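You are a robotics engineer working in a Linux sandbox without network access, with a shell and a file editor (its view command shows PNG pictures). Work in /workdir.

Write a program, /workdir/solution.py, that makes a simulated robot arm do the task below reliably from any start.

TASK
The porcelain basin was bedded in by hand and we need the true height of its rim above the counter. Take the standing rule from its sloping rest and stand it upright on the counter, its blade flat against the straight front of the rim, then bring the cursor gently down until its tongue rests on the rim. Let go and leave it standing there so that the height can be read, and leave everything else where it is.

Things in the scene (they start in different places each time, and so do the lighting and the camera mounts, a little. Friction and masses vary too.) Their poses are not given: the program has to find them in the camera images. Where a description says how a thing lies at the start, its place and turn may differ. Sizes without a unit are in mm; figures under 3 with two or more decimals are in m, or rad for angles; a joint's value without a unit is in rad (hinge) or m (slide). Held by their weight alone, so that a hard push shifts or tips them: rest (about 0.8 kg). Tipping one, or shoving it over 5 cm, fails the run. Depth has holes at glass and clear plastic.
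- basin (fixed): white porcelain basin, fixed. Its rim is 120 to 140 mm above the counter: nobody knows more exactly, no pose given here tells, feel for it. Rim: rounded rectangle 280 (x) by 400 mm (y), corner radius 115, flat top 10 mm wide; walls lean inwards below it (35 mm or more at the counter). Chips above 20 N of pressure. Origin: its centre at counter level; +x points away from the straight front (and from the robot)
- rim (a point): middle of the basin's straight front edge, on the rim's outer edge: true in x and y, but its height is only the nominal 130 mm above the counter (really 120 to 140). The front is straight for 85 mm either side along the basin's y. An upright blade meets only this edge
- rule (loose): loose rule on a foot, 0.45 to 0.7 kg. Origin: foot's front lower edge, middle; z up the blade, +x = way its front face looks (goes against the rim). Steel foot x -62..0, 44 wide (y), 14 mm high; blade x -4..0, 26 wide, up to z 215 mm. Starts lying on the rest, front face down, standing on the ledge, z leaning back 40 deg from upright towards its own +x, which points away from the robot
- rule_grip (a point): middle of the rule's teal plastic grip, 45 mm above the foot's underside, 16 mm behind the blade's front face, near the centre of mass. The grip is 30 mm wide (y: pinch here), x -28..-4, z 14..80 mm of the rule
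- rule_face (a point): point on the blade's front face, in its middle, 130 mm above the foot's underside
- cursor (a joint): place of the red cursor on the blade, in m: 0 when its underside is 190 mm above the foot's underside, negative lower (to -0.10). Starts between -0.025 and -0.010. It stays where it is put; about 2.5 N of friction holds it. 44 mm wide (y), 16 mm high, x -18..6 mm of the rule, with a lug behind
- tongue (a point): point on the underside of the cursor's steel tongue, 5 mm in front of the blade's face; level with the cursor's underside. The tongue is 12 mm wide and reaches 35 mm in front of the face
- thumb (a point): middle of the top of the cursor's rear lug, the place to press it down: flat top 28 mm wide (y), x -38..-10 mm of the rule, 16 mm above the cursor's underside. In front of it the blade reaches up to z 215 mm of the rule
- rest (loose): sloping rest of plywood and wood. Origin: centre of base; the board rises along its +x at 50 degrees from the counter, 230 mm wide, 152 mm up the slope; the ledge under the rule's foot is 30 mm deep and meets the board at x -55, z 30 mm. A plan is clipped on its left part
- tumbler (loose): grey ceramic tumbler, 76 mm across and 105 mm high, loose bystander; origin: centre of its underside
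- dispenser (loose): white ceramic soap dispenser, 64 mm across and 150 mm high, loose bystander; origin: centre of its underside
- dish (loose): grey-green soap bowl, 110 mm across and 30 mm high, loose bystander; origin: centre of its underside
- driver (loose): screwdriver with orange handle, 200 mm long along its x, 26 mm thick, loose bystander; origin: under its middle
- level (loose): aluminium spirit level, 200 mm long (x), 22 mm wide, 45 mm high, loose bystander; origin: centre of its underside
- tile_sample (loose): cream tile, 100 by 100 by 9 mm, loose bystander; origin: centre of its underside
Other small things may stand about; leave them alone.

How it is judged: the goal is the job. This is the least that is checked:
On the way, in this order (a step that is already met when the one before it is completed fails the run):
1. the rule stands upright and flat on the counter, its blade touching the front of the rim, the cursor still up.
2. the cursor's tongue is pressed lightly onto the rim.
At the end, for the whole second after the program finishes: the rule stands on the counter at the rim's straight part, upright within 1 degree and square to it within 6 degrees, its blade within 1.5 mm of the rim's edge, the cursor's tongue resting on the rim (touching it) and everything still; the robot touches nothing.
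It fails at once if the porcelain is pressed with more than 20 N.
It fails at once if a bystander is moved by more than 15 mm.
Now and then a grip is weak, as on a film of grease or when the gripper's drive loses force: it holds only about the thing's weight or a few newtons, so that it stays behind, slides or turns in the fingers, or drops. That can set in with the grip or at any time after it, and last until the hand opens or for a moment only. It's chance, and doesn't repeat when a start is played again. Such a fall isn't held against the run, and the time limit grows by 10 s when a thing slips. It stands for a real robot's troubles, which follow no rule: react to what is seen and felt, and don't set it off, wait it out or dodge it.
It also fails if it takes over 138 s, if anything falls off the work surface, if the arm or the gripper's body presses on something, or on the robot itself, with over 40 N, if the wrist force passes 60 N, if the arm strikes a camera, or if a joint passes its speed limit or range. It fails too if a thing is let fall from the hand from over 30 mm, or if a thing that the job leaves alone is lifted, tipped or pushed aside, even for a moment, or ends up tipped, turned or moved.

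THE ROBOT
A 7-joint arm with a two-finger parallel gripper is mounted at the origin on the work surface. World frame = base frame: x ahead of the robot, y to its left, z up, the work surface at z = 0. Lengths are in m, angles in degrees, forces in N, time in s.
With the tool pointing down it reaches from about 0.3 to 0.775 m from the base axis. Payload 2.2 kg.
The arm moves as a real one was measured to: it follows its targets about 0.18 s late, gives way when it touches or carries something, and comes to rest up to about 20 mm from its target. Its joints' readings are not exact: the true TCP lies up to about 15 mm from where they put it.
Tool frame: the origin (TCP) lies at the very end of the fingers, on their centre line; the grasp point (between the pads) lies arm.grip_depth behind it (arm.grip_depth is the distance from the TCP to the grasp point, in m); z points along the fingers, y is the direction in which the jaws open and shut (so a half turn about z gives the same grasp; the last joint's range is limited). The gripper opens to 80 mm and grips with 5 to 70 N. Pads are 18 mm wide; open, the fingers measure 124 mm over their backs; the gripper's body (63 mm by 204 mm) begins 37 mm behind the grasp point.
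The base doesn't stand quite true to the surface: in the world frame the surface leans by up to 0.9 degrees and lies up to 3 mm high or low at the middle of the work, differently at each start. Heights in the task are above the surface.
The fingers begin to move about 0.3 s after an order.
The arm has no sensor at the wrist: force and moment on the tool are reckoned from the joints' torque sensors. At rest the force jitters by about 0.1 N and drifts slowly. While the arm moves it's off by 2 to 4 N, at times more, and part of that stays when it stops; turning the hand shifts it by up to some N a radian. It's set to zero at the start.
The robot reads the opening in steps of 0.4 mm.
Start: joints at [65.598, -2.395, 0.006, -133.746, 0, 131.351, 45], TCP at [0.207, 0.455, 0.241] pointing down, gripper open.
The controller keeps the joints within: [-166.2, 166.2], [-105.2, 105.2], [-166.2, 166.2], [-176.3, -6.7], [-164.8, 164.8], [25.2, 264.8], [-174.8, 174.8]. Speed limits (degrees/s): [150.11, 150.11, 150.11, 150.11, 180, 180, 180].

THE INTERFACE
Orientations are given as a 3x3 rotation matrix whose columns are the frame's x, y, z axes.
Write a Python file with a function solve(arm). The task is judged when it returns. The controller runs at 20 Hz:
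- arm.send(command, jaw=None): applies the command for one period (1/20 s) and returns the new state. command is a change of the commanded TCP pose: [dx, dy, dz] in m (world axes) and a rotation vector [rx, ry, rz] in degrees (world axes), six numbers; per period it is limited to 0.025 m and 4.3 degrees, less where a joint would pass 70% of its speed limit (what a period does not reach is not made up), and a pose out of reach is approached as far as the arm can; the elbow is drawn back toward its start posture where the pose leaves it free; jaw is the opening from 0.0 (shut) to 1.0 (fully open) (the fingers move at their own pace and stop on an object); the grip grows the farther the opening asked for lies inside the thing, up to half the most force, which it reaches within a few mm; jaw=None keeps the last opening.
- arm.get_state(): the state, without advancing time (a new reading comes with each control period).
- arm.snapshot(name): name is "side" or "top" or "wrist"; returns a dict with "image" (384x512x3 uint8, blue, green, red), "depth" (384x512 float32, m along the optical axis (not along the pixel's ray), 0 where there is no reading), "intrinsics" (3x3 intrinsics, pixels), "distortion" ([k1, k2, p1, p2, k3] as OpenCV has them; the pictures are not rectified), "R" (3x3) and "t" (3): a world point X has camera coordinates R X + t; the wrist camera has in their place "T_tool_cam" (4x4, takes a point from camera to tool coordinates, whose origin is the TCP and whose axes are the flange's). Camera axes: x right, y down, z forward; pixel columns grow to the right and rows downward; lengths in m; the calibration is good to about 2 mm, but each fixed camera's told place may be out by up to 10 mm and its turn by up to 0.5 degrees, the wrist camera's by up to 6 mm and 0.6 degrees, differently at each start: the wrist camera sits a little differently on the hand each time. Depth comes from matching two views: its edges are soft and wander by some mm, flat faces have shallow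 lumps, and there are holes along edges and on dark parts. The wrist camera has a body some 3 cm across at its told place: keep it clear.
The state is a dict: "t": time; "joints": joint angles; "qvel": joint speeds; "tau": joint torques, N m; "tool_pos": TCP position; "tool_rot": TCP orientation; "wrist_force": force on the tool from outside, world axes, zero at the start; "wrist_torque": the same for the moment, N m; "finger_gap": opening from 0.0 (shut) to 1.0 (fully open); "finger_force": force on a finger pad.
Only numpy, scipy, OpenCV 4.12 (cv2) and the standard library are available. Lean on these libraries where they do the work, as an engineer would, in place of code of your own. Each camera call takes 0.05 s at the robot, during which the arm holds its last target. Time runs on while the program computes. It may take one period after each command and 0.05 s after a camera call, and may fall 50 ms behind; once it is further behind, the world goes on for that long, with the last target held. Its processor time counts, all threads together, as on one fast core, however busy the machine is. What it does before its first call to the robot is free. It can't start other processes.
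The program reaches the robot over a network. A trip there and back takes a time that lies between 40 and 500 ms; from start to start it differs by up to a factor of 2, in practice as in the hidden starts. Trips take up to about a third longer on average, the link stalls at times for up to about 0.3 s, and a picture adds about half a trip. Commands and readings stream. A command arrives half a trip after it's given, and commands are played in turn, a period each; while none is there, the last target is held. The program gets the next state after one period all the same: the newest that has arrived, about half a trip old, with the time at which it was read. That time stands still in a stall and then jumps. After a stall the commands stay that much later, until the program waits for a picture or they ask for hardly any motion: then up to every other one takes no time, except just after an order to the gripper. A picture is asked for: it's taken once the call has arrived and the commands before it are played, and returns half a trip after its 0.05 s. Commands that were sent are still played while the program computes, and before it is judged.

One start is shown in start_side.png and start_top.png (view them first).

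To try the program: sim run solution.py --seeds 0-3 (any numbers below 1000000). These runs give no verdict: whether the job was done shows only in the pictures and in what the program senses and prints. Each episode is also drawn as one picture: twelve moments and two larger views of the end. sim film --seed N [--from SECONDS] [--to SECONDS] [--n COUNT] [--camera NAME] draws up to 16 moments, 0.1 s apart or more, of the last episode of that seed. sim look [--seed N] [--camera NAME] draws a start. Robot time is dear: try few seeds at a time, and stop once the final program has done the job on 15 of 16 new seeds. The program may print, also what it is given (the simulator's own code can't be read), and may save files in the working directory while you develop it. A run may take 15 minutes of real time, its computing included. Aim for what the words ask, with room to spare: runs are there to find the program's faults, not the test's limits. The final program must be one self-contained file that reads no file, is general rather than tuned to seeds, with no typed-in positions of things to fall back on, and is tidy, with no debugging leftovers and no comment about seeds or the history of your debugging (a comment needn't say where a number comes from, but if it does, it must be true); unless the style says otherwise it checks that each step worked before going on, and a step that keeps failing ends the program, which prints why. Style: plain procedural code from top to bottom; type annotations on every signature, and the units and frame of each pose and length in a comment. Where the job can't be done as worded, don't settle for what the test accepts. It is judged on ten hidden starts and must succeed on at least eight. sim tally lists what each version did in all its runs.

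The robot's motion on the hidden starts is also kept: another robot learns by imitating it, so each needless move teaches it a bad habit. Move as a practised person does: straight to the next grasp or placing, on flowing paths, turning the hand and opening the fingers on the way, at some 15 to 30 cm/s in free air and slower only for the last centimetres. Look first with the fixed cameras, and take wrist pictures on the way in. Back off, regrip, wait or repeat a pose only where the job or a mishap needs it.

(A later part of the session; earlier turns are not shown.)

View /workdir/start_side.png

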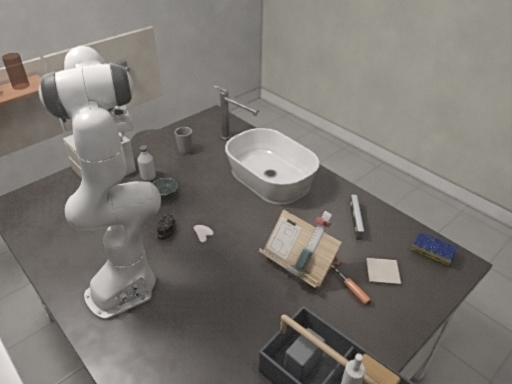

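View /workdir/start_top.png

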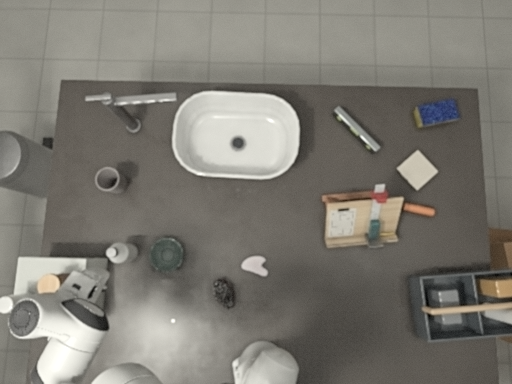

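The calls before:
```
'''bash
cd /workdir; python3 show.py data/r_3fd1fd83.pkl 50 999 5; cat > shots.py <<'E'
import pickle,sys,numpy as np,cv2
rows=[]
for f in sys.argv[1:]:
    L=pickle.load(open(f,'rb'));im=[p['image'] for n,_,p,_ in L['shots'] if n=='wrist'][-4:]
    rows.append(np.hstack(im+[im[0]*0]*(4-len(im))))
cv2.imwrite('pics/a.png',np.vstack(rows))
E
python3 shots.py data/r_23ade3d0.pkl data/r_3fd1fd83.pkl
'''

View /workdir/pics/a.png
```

```text
 50  3.08 g  383.3   -1.7  239.8 |e  -24.1  106.2   -2.9 |r   -1.0    1.0  -16.7 |tr   -1.1   -0.4    0.6 |F   -0.8    3.3   -0.1 |79.8  0.0| [  41  -25  -25 -155  -14  130  -51]
 55  3.32 g  393.0  -58.0  236.6 |e  -24.0  114.8   -1.5 |r   -0.9    1.2  -17.0 |tr   -1.1   -0.3    0.8 |F   -0.2    2.0   -1.0 |79.8  0.0| [  37  -26  -29 -155  -16  129  -64]
 60  3.58 g  400.7 -115.1  231.7 |e  -27.1  115.5   -0.8 |r   -0.5    1.7  -16.3 |tr   -1.0   -0.4    0.9 |F   -1.1    3.3   -0.9 |79.8  0.0| [  32  -26  -32 -155  -18  129  -80]
 65  3.72 g  406.4 -172.8  224.4 |e  -30.7  143.7    7.0 |r    0.0    1.6  -19.2 |tr   -0.8   -0.3    1.1 |F   -0.5    3.1   -1.3 |79.8  0.0| [  29  -26  -35 -154  -18  129  -89]
 70  4.04 g  410.1 -230.9  213.4 |e  -28.1  131.5   18.4 |r    0.9    1.2  -16.2 |tr   -0.5   -0.2    1.2 |F   -2.7    3.2   -1.5 |79.8  0.0| [  24  -23  -40 -152  -18  130 -109]
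 75  4.31 g  411.4 -288.3  195.0 |e   -8.6  127.9   38.8 |r    1.2   -1.2  -15.2 |tr   -0.3   -0.2    1.1 |F   -2.3    2.9   -0.0 |79.8  0.0| [  22  -18  -44 -146  -15  133 -127]
 80  4.58 g  410.7 -331.7  162.5 |e   -2.4  107.5   57.6 |r    1.0   -1.1  -12.4 |tr   -0.3   -0.2    1.0 |F   -1.9    3.8   -0.3 |79.8  0.0| [  18   -9  -47 -141   -7  136 -147]
 85  4.82 g  410.4 -338.0  141.6 |e   -1.5   58.7   65.6 |r    0.8   -1.4   -6.9 |tr   -0.2   -0.1    0.9 |F   -2.3    2.1    0.8 |79.8  0.0| [  13    0  -47 -137    2  137 -165]
---  look1
 90  5.83 g  411.3 -337.9  140.3 |e   -5.5   31.2    5.2 |r    0.6    1.8   -2.0 |tr   -0.1   -0.9    1.1 |F   -2.1    2.5   -0.2 |79.8  0.0| [ -23   10  -14 -134    3  142 -173]
 95  6.09 g  421.9 -336.6  128.5 |e  -16.3   29.7   17.0 |r    1.5    2.4   -2.2 |tr    0.7   -5.1    2.6 |F   -2.3    1.9   -0.1 |79.8  0.0| [ -23   10  -14 -134    3  142 -173]
100  6.25 g  433.7 -335.8  102.5 |e  -28.1   28.9   42.9 |r    2.5    3.1   -2.4 |tr    1.8  -12.3    2.4 |F   -2.1    2.0   -0.7 |79.8  0.0| [ -23   10  -14 -134    3  142 -173]
105  6.58 g  436.6 -336.1   81.8 |e  -10.7   29.1   70.0 |r    1.0    0.5   -1.4 |tr    1.7  -15.9    1.5 |F   -3.1    1.0    0.9 |66.7  0.0| [ -24   11  -12 -133    3  145 -173]
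---  settle
110  6.85 g  436.7 -336.2   79.0 |e    0.7   26.0   53.0 |r   -0.4   -0.6   -0.9 |tr    0.7  -18.3    0.2 |F   -2.1    3.0    0.7 |59.9  0.0| [ -25   14  -10 -132    3  149 -173]
115  7.10 g  436.7 -336.2   79.0 |e    3.9   16.7   34.4 |r   -0.9   -1.3   -1.5 |tr   -0.2  -21.6   -2.0 |F   -4.8    6.0    8.8 |59.9  4.1| [ -27   17   -8 -131    3  152 -173]
120  7.35 g  436.7 -336.2   79.0 |e    4.3   16.0   34.5 |r   -0.6   -1.5   -1.7 |tr   -1.5  -26.2  -10.0 |F   -4.4    8.0    9.5 |59.9  5.0| [ -29   17   -7 -131    3  152 -173]
125  7.58 g  436.7 -336.2   79.0 |e    4.1   15.3   34.5 |r   -0.5   -1.6   -1.6 |tr   -2.7  -30.9  -20.3 |F   -4.0    7.9   10.4 |59.9  5.0| [ -30   17   -6 -131    2  152 -173]
130  7.75 g  436.7 -336.2   79.0 |e    3.9   15.2   34.4 |r   -0.4   -1.5   -1.3 |tr   -4.0  -35.5  -30.7 |F   -4.2    8.6   11.7 |59.9  5.7| [ -31   17   -5 -131    2  152 -173]
135  8.08 g  436.7 -336.2   79.0 |e    4.0    7.5   34.3 |r   -0.7   -1.6   -1.0 |tr   -5.1  -39.1  -41.0 |F   -3.6    7.9   15.9 |59.9  7.1| [ -33   18   -3 -130    1  152 -173]
140  8.37 g  436.7 -336.2   79.0 |e    7.1   -5.7   30.7 |r   -1.3   -1.6   -0.8 |tr   -6.5  -40.0  -51.0 |F   -2.3    3.5   16.3 |59.9  6.1| [ -35   19   -2 -129   -1  152 -173]
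145  8.59 g  436.7 -336.2   79.0 |e   -2.8   -6.8    1.5 |r   -0.2    0.4   -0.9 |tr   -8.1  -37.8  -58.0 |F   -3.4    3.1   -0.8 |59.9  0.0| [ -36   23   -2 -128   -1  153 -173]
---  close
150  8.86 g  436.7 -336.2   79.0 |e    1.6  -12.3   -5.5 |r   -0.6    0.1   -0.5 |tr   -8.0  -35.6  -56.7 |F   -2.3    4.8   11.8 |59.9  0.0| [ -37   25   -1 -127   -2  154 -173]
155  9.08 g  436.7 -336.2   79.0 |e    1.5  -12.3   -5.9 |r   -0.6    0.1   -0.3 |tr   -8.3  -35.6  -54.9 |F   -2.7    5.1   19.3 |59.9  0.0| [ -37   25   -1 -127   -2  154 -173]
160  9.37 g  436.7 -336.2   79.0 |e    1.6  -12.0   -5.9 |r   -0.6    0.1   -0.2 |tr   -8.7  -35.5  -53.0 |F   -4.3    4.6   19.8 |59.9  0.0| [ -37   25   -1 -127   -2  154 -173]
165  9.59 g  436.7 -336.2   79.0 |e    1.0  -10.2   -6.1 |r   -0.2    0.4   -0.2 |tr   -9.0  -35.5  -51.0 |F   -1.1    2.5   17.7 |59.9  0.0| [ -37   24   -1 -127   -2  153 -173]
170  9.75 g  436.7 -336.2   79.0 |e    0.8   -9.3   -6.1 |r   -0.0    0.5   -0.2 |tr   -9.2  -35.4  -49.1 |F   -0.7   -0.2   15.2 |49.3  5.1| [ -38   24   -1 -127   -2  153 -173]
---  carry
175 10.07 g  436.7 -336.2   79.5 |e    0.1  -12.1   -5.8 |r   -0.1    0.4   -0.3 |tr   -9.2  -33.9  -47.4 |F    2.8   -0.5   14.3 |36.5 35.1| [ -38   24    0 -127   -3  153 -173]
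180 10.36 g  436.1 -334.8   99.5 |e    0.7  -13.7  -25.8 |r    0.1    0.5    0.1 |tr   -9.3  -30.3  -45.8 |F    2.6   -1.3   12.9 |36.5 35.1| [ -39   24    0 -127   -3  153 -173]
185 10.60 g  429.8 -317.8  144.1 |e    7.0  -30.6  -70.3 |r    0.5    3.1    3.8 |tr   -9.3  -27.4  -44.5 |F    1.1   -2.3   12.2 |36.5 35.1| [ -39   24    1 -127   -3  153 -173]
190 10.85 g  420.1 -285.4  175.5 |e   15.5  -60.5 -101.2 |r    1.5    9.0    9.9 |tr   -9.3  -26.5  -44.2 |F   -0.4   -0.4    0.3 |36.5 35.1| [ -39   24    1 -127   -3  152 -173]
195 11.11 g  412.2 -246.9  194.6 |e   17.0  -78.6 -103.9 |r    3.9   16.0   14.2 |tr   -9.2  -26.4  -43.7 |F   -1.2    1.3   -8.2 |33.9 35.0| [ -39   20    2 -130   -1  150 -171]
200 11.34 g  409.1 -204.6  206.8 |e   15.8  -91.5  -69.5 |r    4.5   18.5   11.5 |tr   -9.1  -26.6  -42.9 |F   -0.5    1.8   -5.6 |33.9 34.9| [ -39   10    4 -137    4  152 -168]
205 11.53 g  415.0 -160.0  213.3 |e    0.5 -105.6  -55.9 |r    5.5   21.7    6.6 |tr   -9.1  -27.0  -42.2 |F   -2.2    2.4   -5.6 |33.9 34.9| [ -38    3    6 -145    9  157 -166]
210 11.82 g  431.8 -113.0  212.4 |e  -28.1 -101.4  -43.0 |r    6.7   19.2   -3.5 |tr   -8.9  -27.2  -41.3 |F   -2.8    1.9   -6.7 |33.9 34.9| [ -32   -4    6 -156   24  168 -165]
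215 12.07 g  456.8  -65.9  205.3 |e  -52.6 -104.4  -26.5 |r    5.6   15.7   -9.1 |tr   -8.8  -27.4  -40.4 |F   -2.8    4.1   -7.3 |33.9 34.9| [ -14   -8   -3 -162   38  179 -171]
220 12.32 g  486.0  -20.2  194.4 |e  -76.9 -125.2  -10.1 |r    3.9   12.2  -13.1 |tr   -8.6  -27.5  -39.6 |F   -2.4    2.4   -6.9 |33.9 34.9| [  13  -10  -25 -165   40  187 -171]
225 12.57 g  516.1   22.4  181.9 |e  -94.1 -136.1   -1.7 |r    2.3    9.0  -14.0 |tr   -8.3  -27.3  -39.0 |F   -3.2    2.3   -8.0 |33.9 34.9| [  39  -10  -48 -166   32  194 -167]
230 12.85 g  533.8   46.3  174.2 |e  -85.9 -116.3    0.9 |r    3.3    6.2  -11.4 |tr   -7.9  -26.9  -38.4 |F   -2.1    3.2   -6.3 |33.9 34.9| [  66  -10  -73 -165   16  197 -155]
---  look2
235 13.93 g  536.0   49.2  173.2 |e  -44.4  -73.5   -7.1 |r    1.8    7.0   -6.7 |tr   -7.3  -26.1  -37.6 |F   -1.7    2.3   -8.7 |33.9 34.9| [ 116   -9 -115 -158   22  196 -158]
240 14.18 g  -63.6  -14.1  120.6 |e  -53.0  -69.3   -2.6 |r    2.0    7.1   -7.5 |tr   -7.7  -20.5  -36.1 |F   -2.1    2.4   -7.6 |33.9 34.9| [ 116   -9 -115 -158   22  196 -158]
245 14.47 g  -51.9  -10.9  103.9 |e  -63.5  -71.6   16.0 |r    1.4    7.5  -11.3 |tr    3.8   -4.4  -33.8 |F   -3.0    1.8   -6.9 |33.9 34.9| [ 115   -9 -114 -158   22  196 -158]
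250 14.62 g  -37.4   -7.1   81.2 |e  -76.9  -73.0   38.7 |r    0.5    7.9  -15.2 |tr   13.4    9.0  -32.9 |F   -1.7    1.9   -7.0 |33.9 34.9| [ 115   -9 -113 -158   22  197 -159]
255 14.93 g  -23.4   -3.5   55.9 |e  -72.9  -63.1   52.9 |r    0.1    6.1  -15.6 |tr   17.7   15.0  -32.3 |F   -3.4    2.3   -5.5 |33.9 34.9| [ 123  -17 -121 -155   22  202 -165]
260 15.20 g  -11.3   -0.8   27.2 |e  -55.6  -42.3   54.6 |r    0.7    4.6  -13.6 |tr   19.7   18.0  -31.7 |F   -2.5    2.3   -6.7 |33.9 34.9| [ 133  -27 -129 -149   18  206 -169]
265 15.42 g   -6.4   -0.0    7.5 |e  -43.2  -33.5   48.5 |r    0.9    4.3  -10.6 |tr   20.9   19.9  -30.8 |F   -3.8    2.3   -7.1 |33.9 34.9| [ 137  -33 -135 -145   13  207 -171]
---  hover
270 15.71 g   -6.0    0.0    5.0 |e  -26.8  -26.8   19.6 |r    0.5    3.8   -6.4 |tr   22.2   21.8  -29.9 |F   -2.7    2.6   -7.4 |33.9 34.9| [ 141  -39 -140 -140    6  207 -172]
275 15.85 g   -6.0    0.0    5.0 |e  -22.2  -25.8    3.4 |r    0.5    3.7   -5.9 |tr   25.3   25.9  -28.5 |F   -3.5    3.0   -7.4 |33.9 34.9| [ 143  -42 -142 -138    5  208 -172]
280 16.22 g   -6.0    0.0    5.0 |e  -17.2  -21.9   -5.9 |r    0.3    3.1   -5.9 |tr   30.8   32.8  -26.8 |F   -3.8    3.1   -6.7 |33.9 34.9| [ 145  -44 -143 -137    5  209 -172]
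285 16.43 g   -6.0    0.0    5.0 |e  -15.9  -17.3   -5.0 |r    0.3    2.9   -5.5 |tr   35.9   39.0  -25.1 |F   -3.2    2.1   -6.5 |33.9 34.9| [ 145  -44 -143 -137    5  209 -172]
---  land
290 16.70 g   -6.0   -0.0    4.6 |e  -11.1   -7.9   -2.0 |r    0.3    2.5   -4.9 |tr   40.1   42.9  -24.1 |F   -3.8    2.2   -7.5 |33.9 34.9| [ 147  -44 -143 -136    5  209 -172]
295 16.97 g   -6.0   -0.0    2.6 |e   -7.7   -3.0   -0.9 |r    0.2    2.9   -5.0 |tr   42.9   44.6  -24.1 |F   -4.7    2.6   -7.4 |33.9 34.9| [ 148  -44 -144 -135    6  209 -172]
300 17.20 g   -6.0   -0.0    0.6 |e   -4.1    2.0    0.7 |r    0.2    3.2   -4.9 |tr   44.9   44.9  -24.1 |F   -4.3    2.4   -6.3 |33.9 34.9| [ 149  -44 -144 -134    7  208 -172]
305 17.45 g   -6.0   -0.0   -1.4 |e   -0.8    3.7    2.8 |r   -0.1    3.0   -4.9 |tr   45.8   44.2  -24.1 |F   -6.6    1.7   -6.2 |33.9 34.8| [ 150  -44 -145 -134    8  208 -172]
310 17.68 g   -6.0   -0.0   -3.4 |e   -0.5    3.5    4.1 |r   -0.3    3.0   -4.9 |tr   46.0   43.1  -24.1 |F   -8.1    1.9   -7.0 |33.9 34.8| [ 151  -44 -145 -134    8  208 -172]
315 17.96 g   -6.0   -0.0   -5.4 |e   -0.5    3.0    5.0 |r   -0.5    3.0   -4.8 |tr   46.1   42.1  -24.1 |F   -9.8    2.4   -6.1 |33.9 34.8| [ 151  -44 -145 -134    8  208 -172]
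320 18.12 g   -6.0   -0.0   -7.4 |e   -0.6    2.7    6.7 |r   -0.6    3.1   -4.8 |tr   46.3   41.2  -24.1 |F   -9.2    2.6   -6.0 |33.9 34.8| [ 151  -44 -145 -133    8  208 -172]
325 18.45 g   -6.0   -0.0   -9.4 |e   -0.7    2.1    8.2 |r   -0.6    3.1   -4.9 |tr   46.5   40.5  -24.1 |F   -8.5    2.3   -5.6 |33.9 34.8| [ 151  -44 -145 -133    8  208 -172]
330 18.71 g   -6.0   -0.0  -11.4 |e   -0.7    1.6    9.5 |r   -0.6    3.1   -4.9 |tr   46.7   40.0  -24.1 |F   -9.7    3.1   -4.3 |33.9 34.8| [ 151  -44 -146 -133    8  208 -172]
335 18.96 g   -6.0   -0.0  -13.4 |e   -0.7    1.6   11.4 |r   -0.6    3.1   -5.0 |tr   46.9   39.5  -24.1 |F  -10.5    3.1   -2.9 |33.9 34.8| [ 151  -44 -146 -133    8  208 -172]
340 19.17 g   -6.0   -0.0  -14.6 |e   -0.5    1.5   12.5 |r   -0.6    3.1   -5.0 |tr   47.1   39.0  -24.1 |F  -11.1    3.5   -1.7 |33.9 34.8| [ 151  -44 -146 -133    8  208 -172]
345 19.46 g   -6.0   -0.0  -14.6 |e   -0.4    1.3   12.3 |r   -0.6    3.0   -5.1 |tr   47.2   38.6  -24.1 |F  -11.4    3.7    0.5 |33.9 34.9| [ 151  -44 -146 -133    8  209 -172]
350 19.69 g   -6.0   -0.0  -14.6 |e   -0.2    1.2   12.3 |r   -0.6    2.8   -5.2 |tr   47.3   38.3  -24.1 |F  -12.3    2.9    1.0 |33.9 34.9| [ 151  -45 -146 -133    8  209 -172]
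---  push
355 19.91 g   -5.7   -0.0  -14.6 |e   -0.4    1.2   12.1 |r   -0.6    2.8   -5.1 |tr   47.4   37.9  -24.1 |F  -12.8    2.0    2.4 |33.9 34.9| [ 151  -45 -146 -133    8  209 -172]
360 20.21 g   -4.5   -0.0  -14.6 |e   -1.9    1.4   11.8 |r   -0.6    2.8   -5.0 |tr   47.4   37.5  -24.1 |F  -10.3    1.5    5.0 |33.9 34.9| [ 151  -45 -146 -133    7  209 -172]
365 20.45 g   -3.2   -0.0  -14.6 |e   -3.2    1.5   11.8 |r   -0.6    2.7   -4.9 |tr   47.4   37.1  -24.1 |F   -9.7    1.8    5.7 |33.9 35.0| [ 151  -45 -146 -133    7  209 -172]
370 20.67 g   -2.0   -0.0  -14.6 |e   -4.4    1.4   11.9 |r   -0.5    2.7   -4.8 |tr   47.4   36.7  -24.1 |F  -10.3    2.4    4.3 |33.9 35.0| [ 151  -45 -145 -133    7  209 -172]
375 20.97 g   -0.7   -0.0  -14.6 |e   -5.2    1.0   12.1 |r   -0.3    2.6   -4.7 |tr   47.4   36.3  -24.1 |F  -12.7    5.4    1.3 |33.9 35.0| [ 150  -45 -145 -133    7  209 -172]
380 21.18 g    0.5   -0.0  -14.6 |e   -6.0    0.6   12.2 |r   -0.2    2.5   -4.7 |tr   47.4   36.0  -24.1 |F  -14.3    5.1    1.7 |33.9 35.0| [ 150  -45 -145 -133    6  209 -172]
385 21.42 g    1.8   -0.0  -14.6 |e   -7.1    0.5   12.2 |r   -0.1    2.4   -4.7 |tr   47.4   35.9  -24.1 |F  -15.0    5.0    2.0 |33.9 35.0| [ 150  -45 -145 -133    6  209 -172]
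390 21.68 g    3.0   -0.0  -14.6 |e   -8.2    0.4   12.3 |r   -0.1    2.4   -4.6 |tr   47.4   35.7  -24.1 |F  -15.8    5.1    2.0 |33.9 35.0| [ 150  -45 -145 -133    6  209 -172]
395 21.93 g    4.3   -0.0  -14.6 |e   -9.3    0.4   12.3 |r   -0.0    2.3   -4.6 |tr   47.4   35.6  -24.1 |F  -16.6    5.2    2.7 |33.9 35.0| [ 150  -45 -145 -133    6  209 -172]
400 22.17 g    5.5   -0.0  -14.6 |e  -10.4    0.3   12.3 |r    0.0    2.3   -4.6 |tr   47.4   35.5  -24.1 |F  -17.0    4.5    2.8 |33.9 35.0| [ 150  -45 -145 -133    6  209 -172]
405 22.38 g    6.8   -0.0  -14.6 |e  -11.6    0.3   12.3 |r    0.0    2.3   -4.6 |tr   47.4   35.4  -24.1 |F  -17.2    4.6    2.9 |33.9 35.0| [ 150  -45 -145 -133    6  209 -172]
410 22.71 g    8.0   -0.0  -14.6 |e  -12.7    0.3   12.2 |r    0.0    2.3   -4.6 |tr   47.4   35.3  -24.1 |F  -18.2    5.0    3.9 |33.9 35.1| [ 150  -45 -145 -133    6  209 -172]
415 22.96 g    9.3   -0.0  -14.6 |e  -13.9    0.3   12.2 |r    0.0    2.3   -4.6 |tr   47.4   35.3  -24.1 |F  -19.0    4.9    4.4 |33.9 35.1| [ 150  -45 -145 -133    6  209 -172]
420 23.21 g    9.8   -0.0  -14.6 |e  -14.4    0.4   12.1 |r    0.0    2.4   -4.6 |tr   47.4   35.2  -24.1 |F  -20.7    4.1    6.1 |33.9 35.1| [ 150  -45 -145 -133    6  209 -172]
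425 23.42 g    9.8   -0.0  -14.6 |e  -14.3    0.4   12.1 |r    0.1    2.4   -4.5 |tr   47.4   35.1  -24.1 |F  -22.3    3.8    7.1 |33.9 35.1| [ 150  -45 -145 -133    6  209 -172]
430 23.70 g    9.8   -0.0  -14.6 |e  -14.2    0.4   12.0 |r    0.1    2.4   -4.5 |tr   47.4   34.9  -24.1 |F  -23.8    3.0    8.5 |33.9 35.1| [ 150  -45 -145 -133    6  209 -172]
---  look3 open
435 24.71 g    9.8   -0.0  -14.6 |e  -14.3    0.5   11.9 |r    0.1    2.4   -4.5 |tr   47.4   34.9  -24.1 |F  -20.1    2.4    8.8 |33.9 35.1| [ 150  -45 -145 -133    6  209 -172]
440 24.96 g    9.8   -0.0  -14.6 |e  -14.3    0.5   11.9 |r    0.1    2.4   -4.5 |tr   47.4   34.9  -24.1 |F  -20.2    2.3    8.8 |33.9 35.1| [ 150  -45 -145 -133    6  209 -172]
445 25.18 g    9.8   -0.0  -14.6 |e  -14.3    0.5   11.9 |r    0.1    2.4   -4.5 |tr   47.4   34.9  -24.1 |F  -20.0    2.4    8.9 |33.9 35.1| [ 150  -45 -145 -133    6  209 -172]
450 25.46 g    9.8   -0.0  -14.6 |e  -13.1    0.6    9.5 |r    0.3    2.8   -4.5 |tr   47.4   34.9  -24.1 |F   -9.9    2.3   -0.7 |41.8  0.0| [ 150  -46 -145 -133    6  208 -172]
---  back
455 25.71 g    9.4   -0.0  -14.3 |e  -12.0   -1.2    7.3 |r    0.5    3.0   -4.8 |tr   48.8   35.0  -25.0 |F  -10.9    2.2    3.6 |55.0  0.0| [ 149  -46 -145 -132    6  208 -172]
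460 25.98 g   -3.1   -0.1   -4.3 |e    0.6   -1.1   -2.7 |r    0.5    3.0   -4.5 |tr   52.4   35.4  -27.2 |F  -10.9    2.2    3.6 |55.0  0.0| [ 149  -46 -145 -132    6  208 -172]
465 26.12 g  -30.7   -1.1   26.4 |e   28.1   -0.1  -33.4 |r    0.8    3.8   -2.1 |tr   53.6   35.7  -27.6 |F  -11.4    2.2    3.6 |55.0  0.0| [ 149  -46 -145 -132    6  208 -172]
470 26.46 g  -50.0   -3.2   64.0 |e   50.8   -1.2  -68.1 |r    1.4    4.9    2.3 |tr   53.5   35.8  -27.4 |F   -7.2    2.7   -3.4 |55.0  0.7| [ 149  -46 -145 -132    6  208 -172]
475 26.71 g  -58.2   -5.6  102.6 |e   57.8    1.0  -92.4 |r    2.4    5.8    7.6 |tr   53.4   36.0  -27.6 |F   -2.7    1.7   -2.4 |55.0  0.4| [ 148  -44 -143 -133    6  208 -172]
480 26.96 g  -55.7   -7.9  142.8 |e   40.8   -1.5  -97.2 |r    3.8    5.5    8.0 |tr   52.7   36.2  -27.8 |F   -4.5    2.0   -1.7 |55.0  0.1| [ 146  -39 -140 -139    9  212 -168]
485 27.23 g  -45.2   -8.8  172.5 |e   14.0    0.5  -80.5 |r    4.0    4.4    4.4 |tr   51.7   36.5  -28.0 |F   -3.3    2.7   -0.9 |55.0  0.0| [ 145  -30 -136 -145   18  214 -165]
490 27.46 g  -42.1   -8.8  178.2 |e    4.5    0.6  -50.7 |r    4.0    3.0   -0.7 |tr   50.7   36.5  -28.1 |F   -4.2    1.6   -2.5 |55.0  0.3| [ 145  -24 -132 -147   27  215 -164]
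---  look4
495 28.43 g  -42.0   -8.7  180.6 |e   15.8   -5.6   10.8 |r    4.3    1.5   -6.2 |tr   49.0   37.0  -29.3 |F   -2.6    2.5   -1.1 |50.8  0.0| [ 146  -12 -129 -145   40  208 -165]
500 28.79 g  -41.4   -7.9  194.5 |e   15.1   -6.0   -3.1 |r    4.9    3.3   -6.2 |tr   45.1   38.3  -32.1 |F   -2.0    2.6   -0.9 |15.4  0.0| [ 146  -12 -129 -145   40  208 -165]
505 29.02 g  -39.0   -7.1  205.4 |e   10.7   -7.3  -15.5 |r    5.8    6.2   -6.2 |tr   41.4   39.7  -32.6 |F   -3.2    3.3   -0.7 | 0.4  0.0| [ 146  -12 -129 -145   40  208 -165]
510 29.25 g  -34.3   -7.5  190.9 |e    5.0   -6.2    4.2 |r    5.8    6.7   -6.4 |tr   39.0   40.9  -32.4 |F   -4.1    1.5   -0.8 | 0.4  0.0| [ 145  -12 -128 -145   40  210 -165]
515 29.51 g  -30.9   -8.3  171.5 |e    0.8   -2.7   37.3 |r    4.4    4.3   -6.3 |tr   37.1   42.4  -32.4 |F   -2.5    1.8   -0.8 | 0.4  0.0| [ 144  -12 -127 -146   39  214 -165]
520 29.77 g  -28.1   -9.1  152.1 |e   -9.5   -0.8   47.5 |r    2.8    2.3   -6.3 |tr   36.2   42.9  -33.0 |F   -3.0    3.2   -1.4 | 0.4  0.0| [ 145  -15 -127 -148   37  220 -165]
525 29.95 g  -26.9   -9.5  143.9 |e  -14.5   -4.7   32.4 |r    2.3    2.6   -6.6 |tr   36.8   43.3  -32.9 |F   -1.9    1.9   -1.4 | 0.4  0.0| [ 146  -20 -129 -148   36  225 -167]
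---  slide
530 30.28 g  -27.0   -9.4  145.5 |e  -12.7   -1.1    3.7 |r    1.0    2.5   -5.6 |tr   38.6   44.1  -32.8 |F   -2.8    2.8   -1.4 | 0.4  0.0| [ 150  -26 -133 -146   33  230 -168]
535 30.52 g  -27.3   -9.1  152.6 |e   -0.6   -0.2   -6.1 |r    1.5    1.3   -5.7 |tr   40.2   44.1  -32.8 |F   -2.7    2.5   -1.3 | 0.4  0.0| [ 151  -29 -133 -144   32  231 -169]
540 30.79 g  -27.5   -8.8  159.9 |e    1.9   -2.8  -13.6 |r    1.5    1.2   -5.9 |tr   40.0   44.4  -32.8 |F   -2.7    2.5   -1.1 | 0.4  0.0| [ 151  -29 -134 -144   32  231 -169]
545 31.03 g  -27.7   -8.6  164.2 |e    2.7    1.9  -15.6 |r    1.7    1.1   -5.4 |tr   39.6   44.7  -32.8 |F   -4.4    2.3   -2.4 | 0.4  0.0| [ 151  -29 -133 -144   32  231 -169]
---  press
550 31.28 g  -27.7   -8.6  163.2 |e    4.2    4.8   -8.3 |r    1.7    1.0   -5.0 |tr   39.5   43.6  -32.8 |F   -2.7    3.2   -1.9 | 0.4  0.2| [ 151  -28 -133 -144   33  230 -169]
555 31.53 g  -27.7   -8.6  162.0 |e    5.4    5.6    0.3 |r    1.6    1.0   -5.1 |tr   39.5   42.1  -32.8 |F   -3.8    1.8   -2.5 | 0.4  0.2| [ 151  -26 -132 -144   34  228 -169]
560 31.79 g  -27.7   -8.6  160.7 |e    4.3    5.9    2.4 |r    1.5    1.1   -5.0 |tr   39.5   40.3  -32.8 |F   -1.7    2.4   -0.4 | 0.4  0.2| [ 151  -26 -132 -144   34  228 -169]
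565 32.04 g  -27.7   -8.6  159.5 |e   -1.5    2.9   -4.9 |r    1.5    2.2   -5.1 |tr   39.5   38.9  -32.8 |F   -3.2    2.8   -1.2 | 0.4  0.0| [ 151  -26 -133 -145   34  228 -169]
570 32.23 g  -27.7   -8.6  158.2 |e   -2.3    1.4   -6.3 |r    1.5    2.5   -5.3 |tr   39.5   38.2  -32.8 |F   -2.5    2.8   -0.9 | 0.4  0.0| [ 151  -27 -133 -145   34  228 -169]
575 32.50 g  -27.7   -8.6  157.0 |e   -2.6    1.2   -6.1 |r    1.6    2.6   -5.3 |tr   39.5   37.8  -32.8 |F   -2.9    3.2   -0.4 | 0.4  0.0| [ 151  -27 -133 -145   34  228 -169]
580 32.77 g  -27.7   -8.6  155.7 |e   -2.5   -0.3   -4.2 |r    1.5    2.5   -5.5 |tr   39.5   37.5  -32.8 |F   -3.0    3.4   -1.3 | 0.4  0.0| [ 150  -27 -133 -145   34  228 -169]
585 33.02 g  -27.7   -8.6  154.5 |e   -2.5   -0.4   -2.8 |r    1.5    2.4   -5.5 |tr   39.5   37.6  -32.8 |F   -2.6    3.3   -0.8 | 0.4  0.0| [ 150  -27 -133 -145   34  228 -169]
590 33.25 g  -27.7   -8.6  153.2 |e   -2.4   -0.4   -1.5 |r    1.5    2.4   -5.6 |tr   39.5   37.7  -32.8 |F   -2.9    3.3   -0.7 | 0.4  0.0| [ 150  -27 -133 -145   34  228 -169]
595 33.54 g  -27.7   -8.6  152.0 |e   -2.7   -0.7   -1.0 |r    1.5    2.4   -5.6 |tr   39.5   37.9  -32.8 |F   -3.6    3.5   -0.2 | 0.4  0.0| [ 150  -27 -133 -145   34  228 -169]
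600 33.76 g  -27.7   -8.6  150.7 |e   -3.1   -1.0   -1.0 |r    1.6    2.5   -5.7 |tr   39.5   38.2  -32.8 |F   -3.4    2.4   -1.3 | 0.4  0.0| [ 150  -27 -133 -145   34  229 -169]
605 33.99 g  -27.7   -8.6  149.5 |e   -3.3   -1.2   -1.0 |r    1.6    2.5   -5.7 |tr   39.5   38.5  -32.8 |F   -2.7    2.7   -0.9 | 0.4  0.0| [ 150  -27 -133 -145   34  229 -169]
610 34.24 g  -27.7   -8.6  148.2 |e   -3.6   -1.3   -1.0 |r    1.6    2.5   -5.7 |tr   39.5   38.8  -32.8 |F   -1.9    2.6   -2.0 | 0.4  0.0| [ 150  -28 -133 -145   34  229 -169]
615 34.52 g  -27.7   -8.6  147.0 |e   -3.9   -1.3   -1.2 |r    1.6    2.5   -5.7 |tr   39.5   39.2  -32.8 |F   -1.8    2.3   -1.0 | 0.4  0.0| [ 150  -28 -133 -145   34  229 -169]
620 34.76 g  -27.7   -8.6  145.7 |e   -4.2   -1.3   -1.1 |r    1.6    2.6   -5.7 |tr   39.5   39.6  -32.8 |F   -3.1    2.8   -0.8 | 0.4  0.0| [ 150  -28 -133 -145   33  229 -169]
625 35.03 g  -27.7   -8.6  144.5 |e   -4.5   -1.4   -1.2 |r    1.7    2.6   -5.8 |tr   39.5   40.0  -32.8 |F   -3.4    2.9   -1.0 | 0.4  0.0| [ 150  -28 -133 -145   33  230 -169]
630 35.23 g  -27.7   -8.6  144.2 |e   -4.7   -1.8   -1.6 |r    1.6    2.5   -5.8 |tr   39.5   40.5  -32.8 |F   -3.6    3.6   -0.7 | 0.4  0.3| [ 150  -29 -133 -145   33  230 -169]
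635 35.46 g  -27.7   -8.6  144.2 |e   -4.7   -2.1   -1.8 |r    1.6    2.4   -5.8 |tr   39.5   41.0  -32.8 |F   -3.6    3.9    0.6 | 0.4  0.8| [ 150  -29 -133 -145   33  230 -169]
---  off
640 35.79 g  -28.1   -8.5  147.1 |e   -4.6   -3.8   -5.3 |r    1.5    2.3   -6.0 |tr   40.7   42.0  -32.3 |F   -3.4    3.3    0.5 | 0.4  1.0| [ 150  -29 -133 -145   33  230 -169]
645 36.03 g  -32.3   -7.9  168.1 |e   -0.3   -3.5  -26.2 |r    1.5    2.3   -5.9 |tr   42.2   43.0  -31.6 |F   -3.0    1.9    0.0 | 0.4  0.6| [ 151  -29 -133 -145   33  230 -169]
650 36.29 g  -43.7   -7.1  196.3 |e   11.0   -3.5  -54.3 |r    1.5    2.3   -5.9 |tr   43.2   43.5  -31.1 |F   -2.9    2.2    1.2 | 0.4  0.5| [ 151  -29 -133 -145   33  230 -169]
655 36.47 g  -58.5   -6.4  216.2 |e   27.3   -2.2  -70.0 |r    1.4    1.9   -5.6 |tr   43.6   43.7  -30.8 |F   -3.1    2.0   -1.6 | 0.4  0.0| [ 151  -28 -133 -145   33  230 -169]
660 36.79 g  -62.5   -6.2  220.0 |e   37.0    3.7  -32.6 |r    1.2    1.1   -4.5 |tr   43.4   43.5  -30.8 |F   -2.7    3.5   -0.8 | 0.4  0.0| [ 148  -21 -130 -145   36  224 -169]
```

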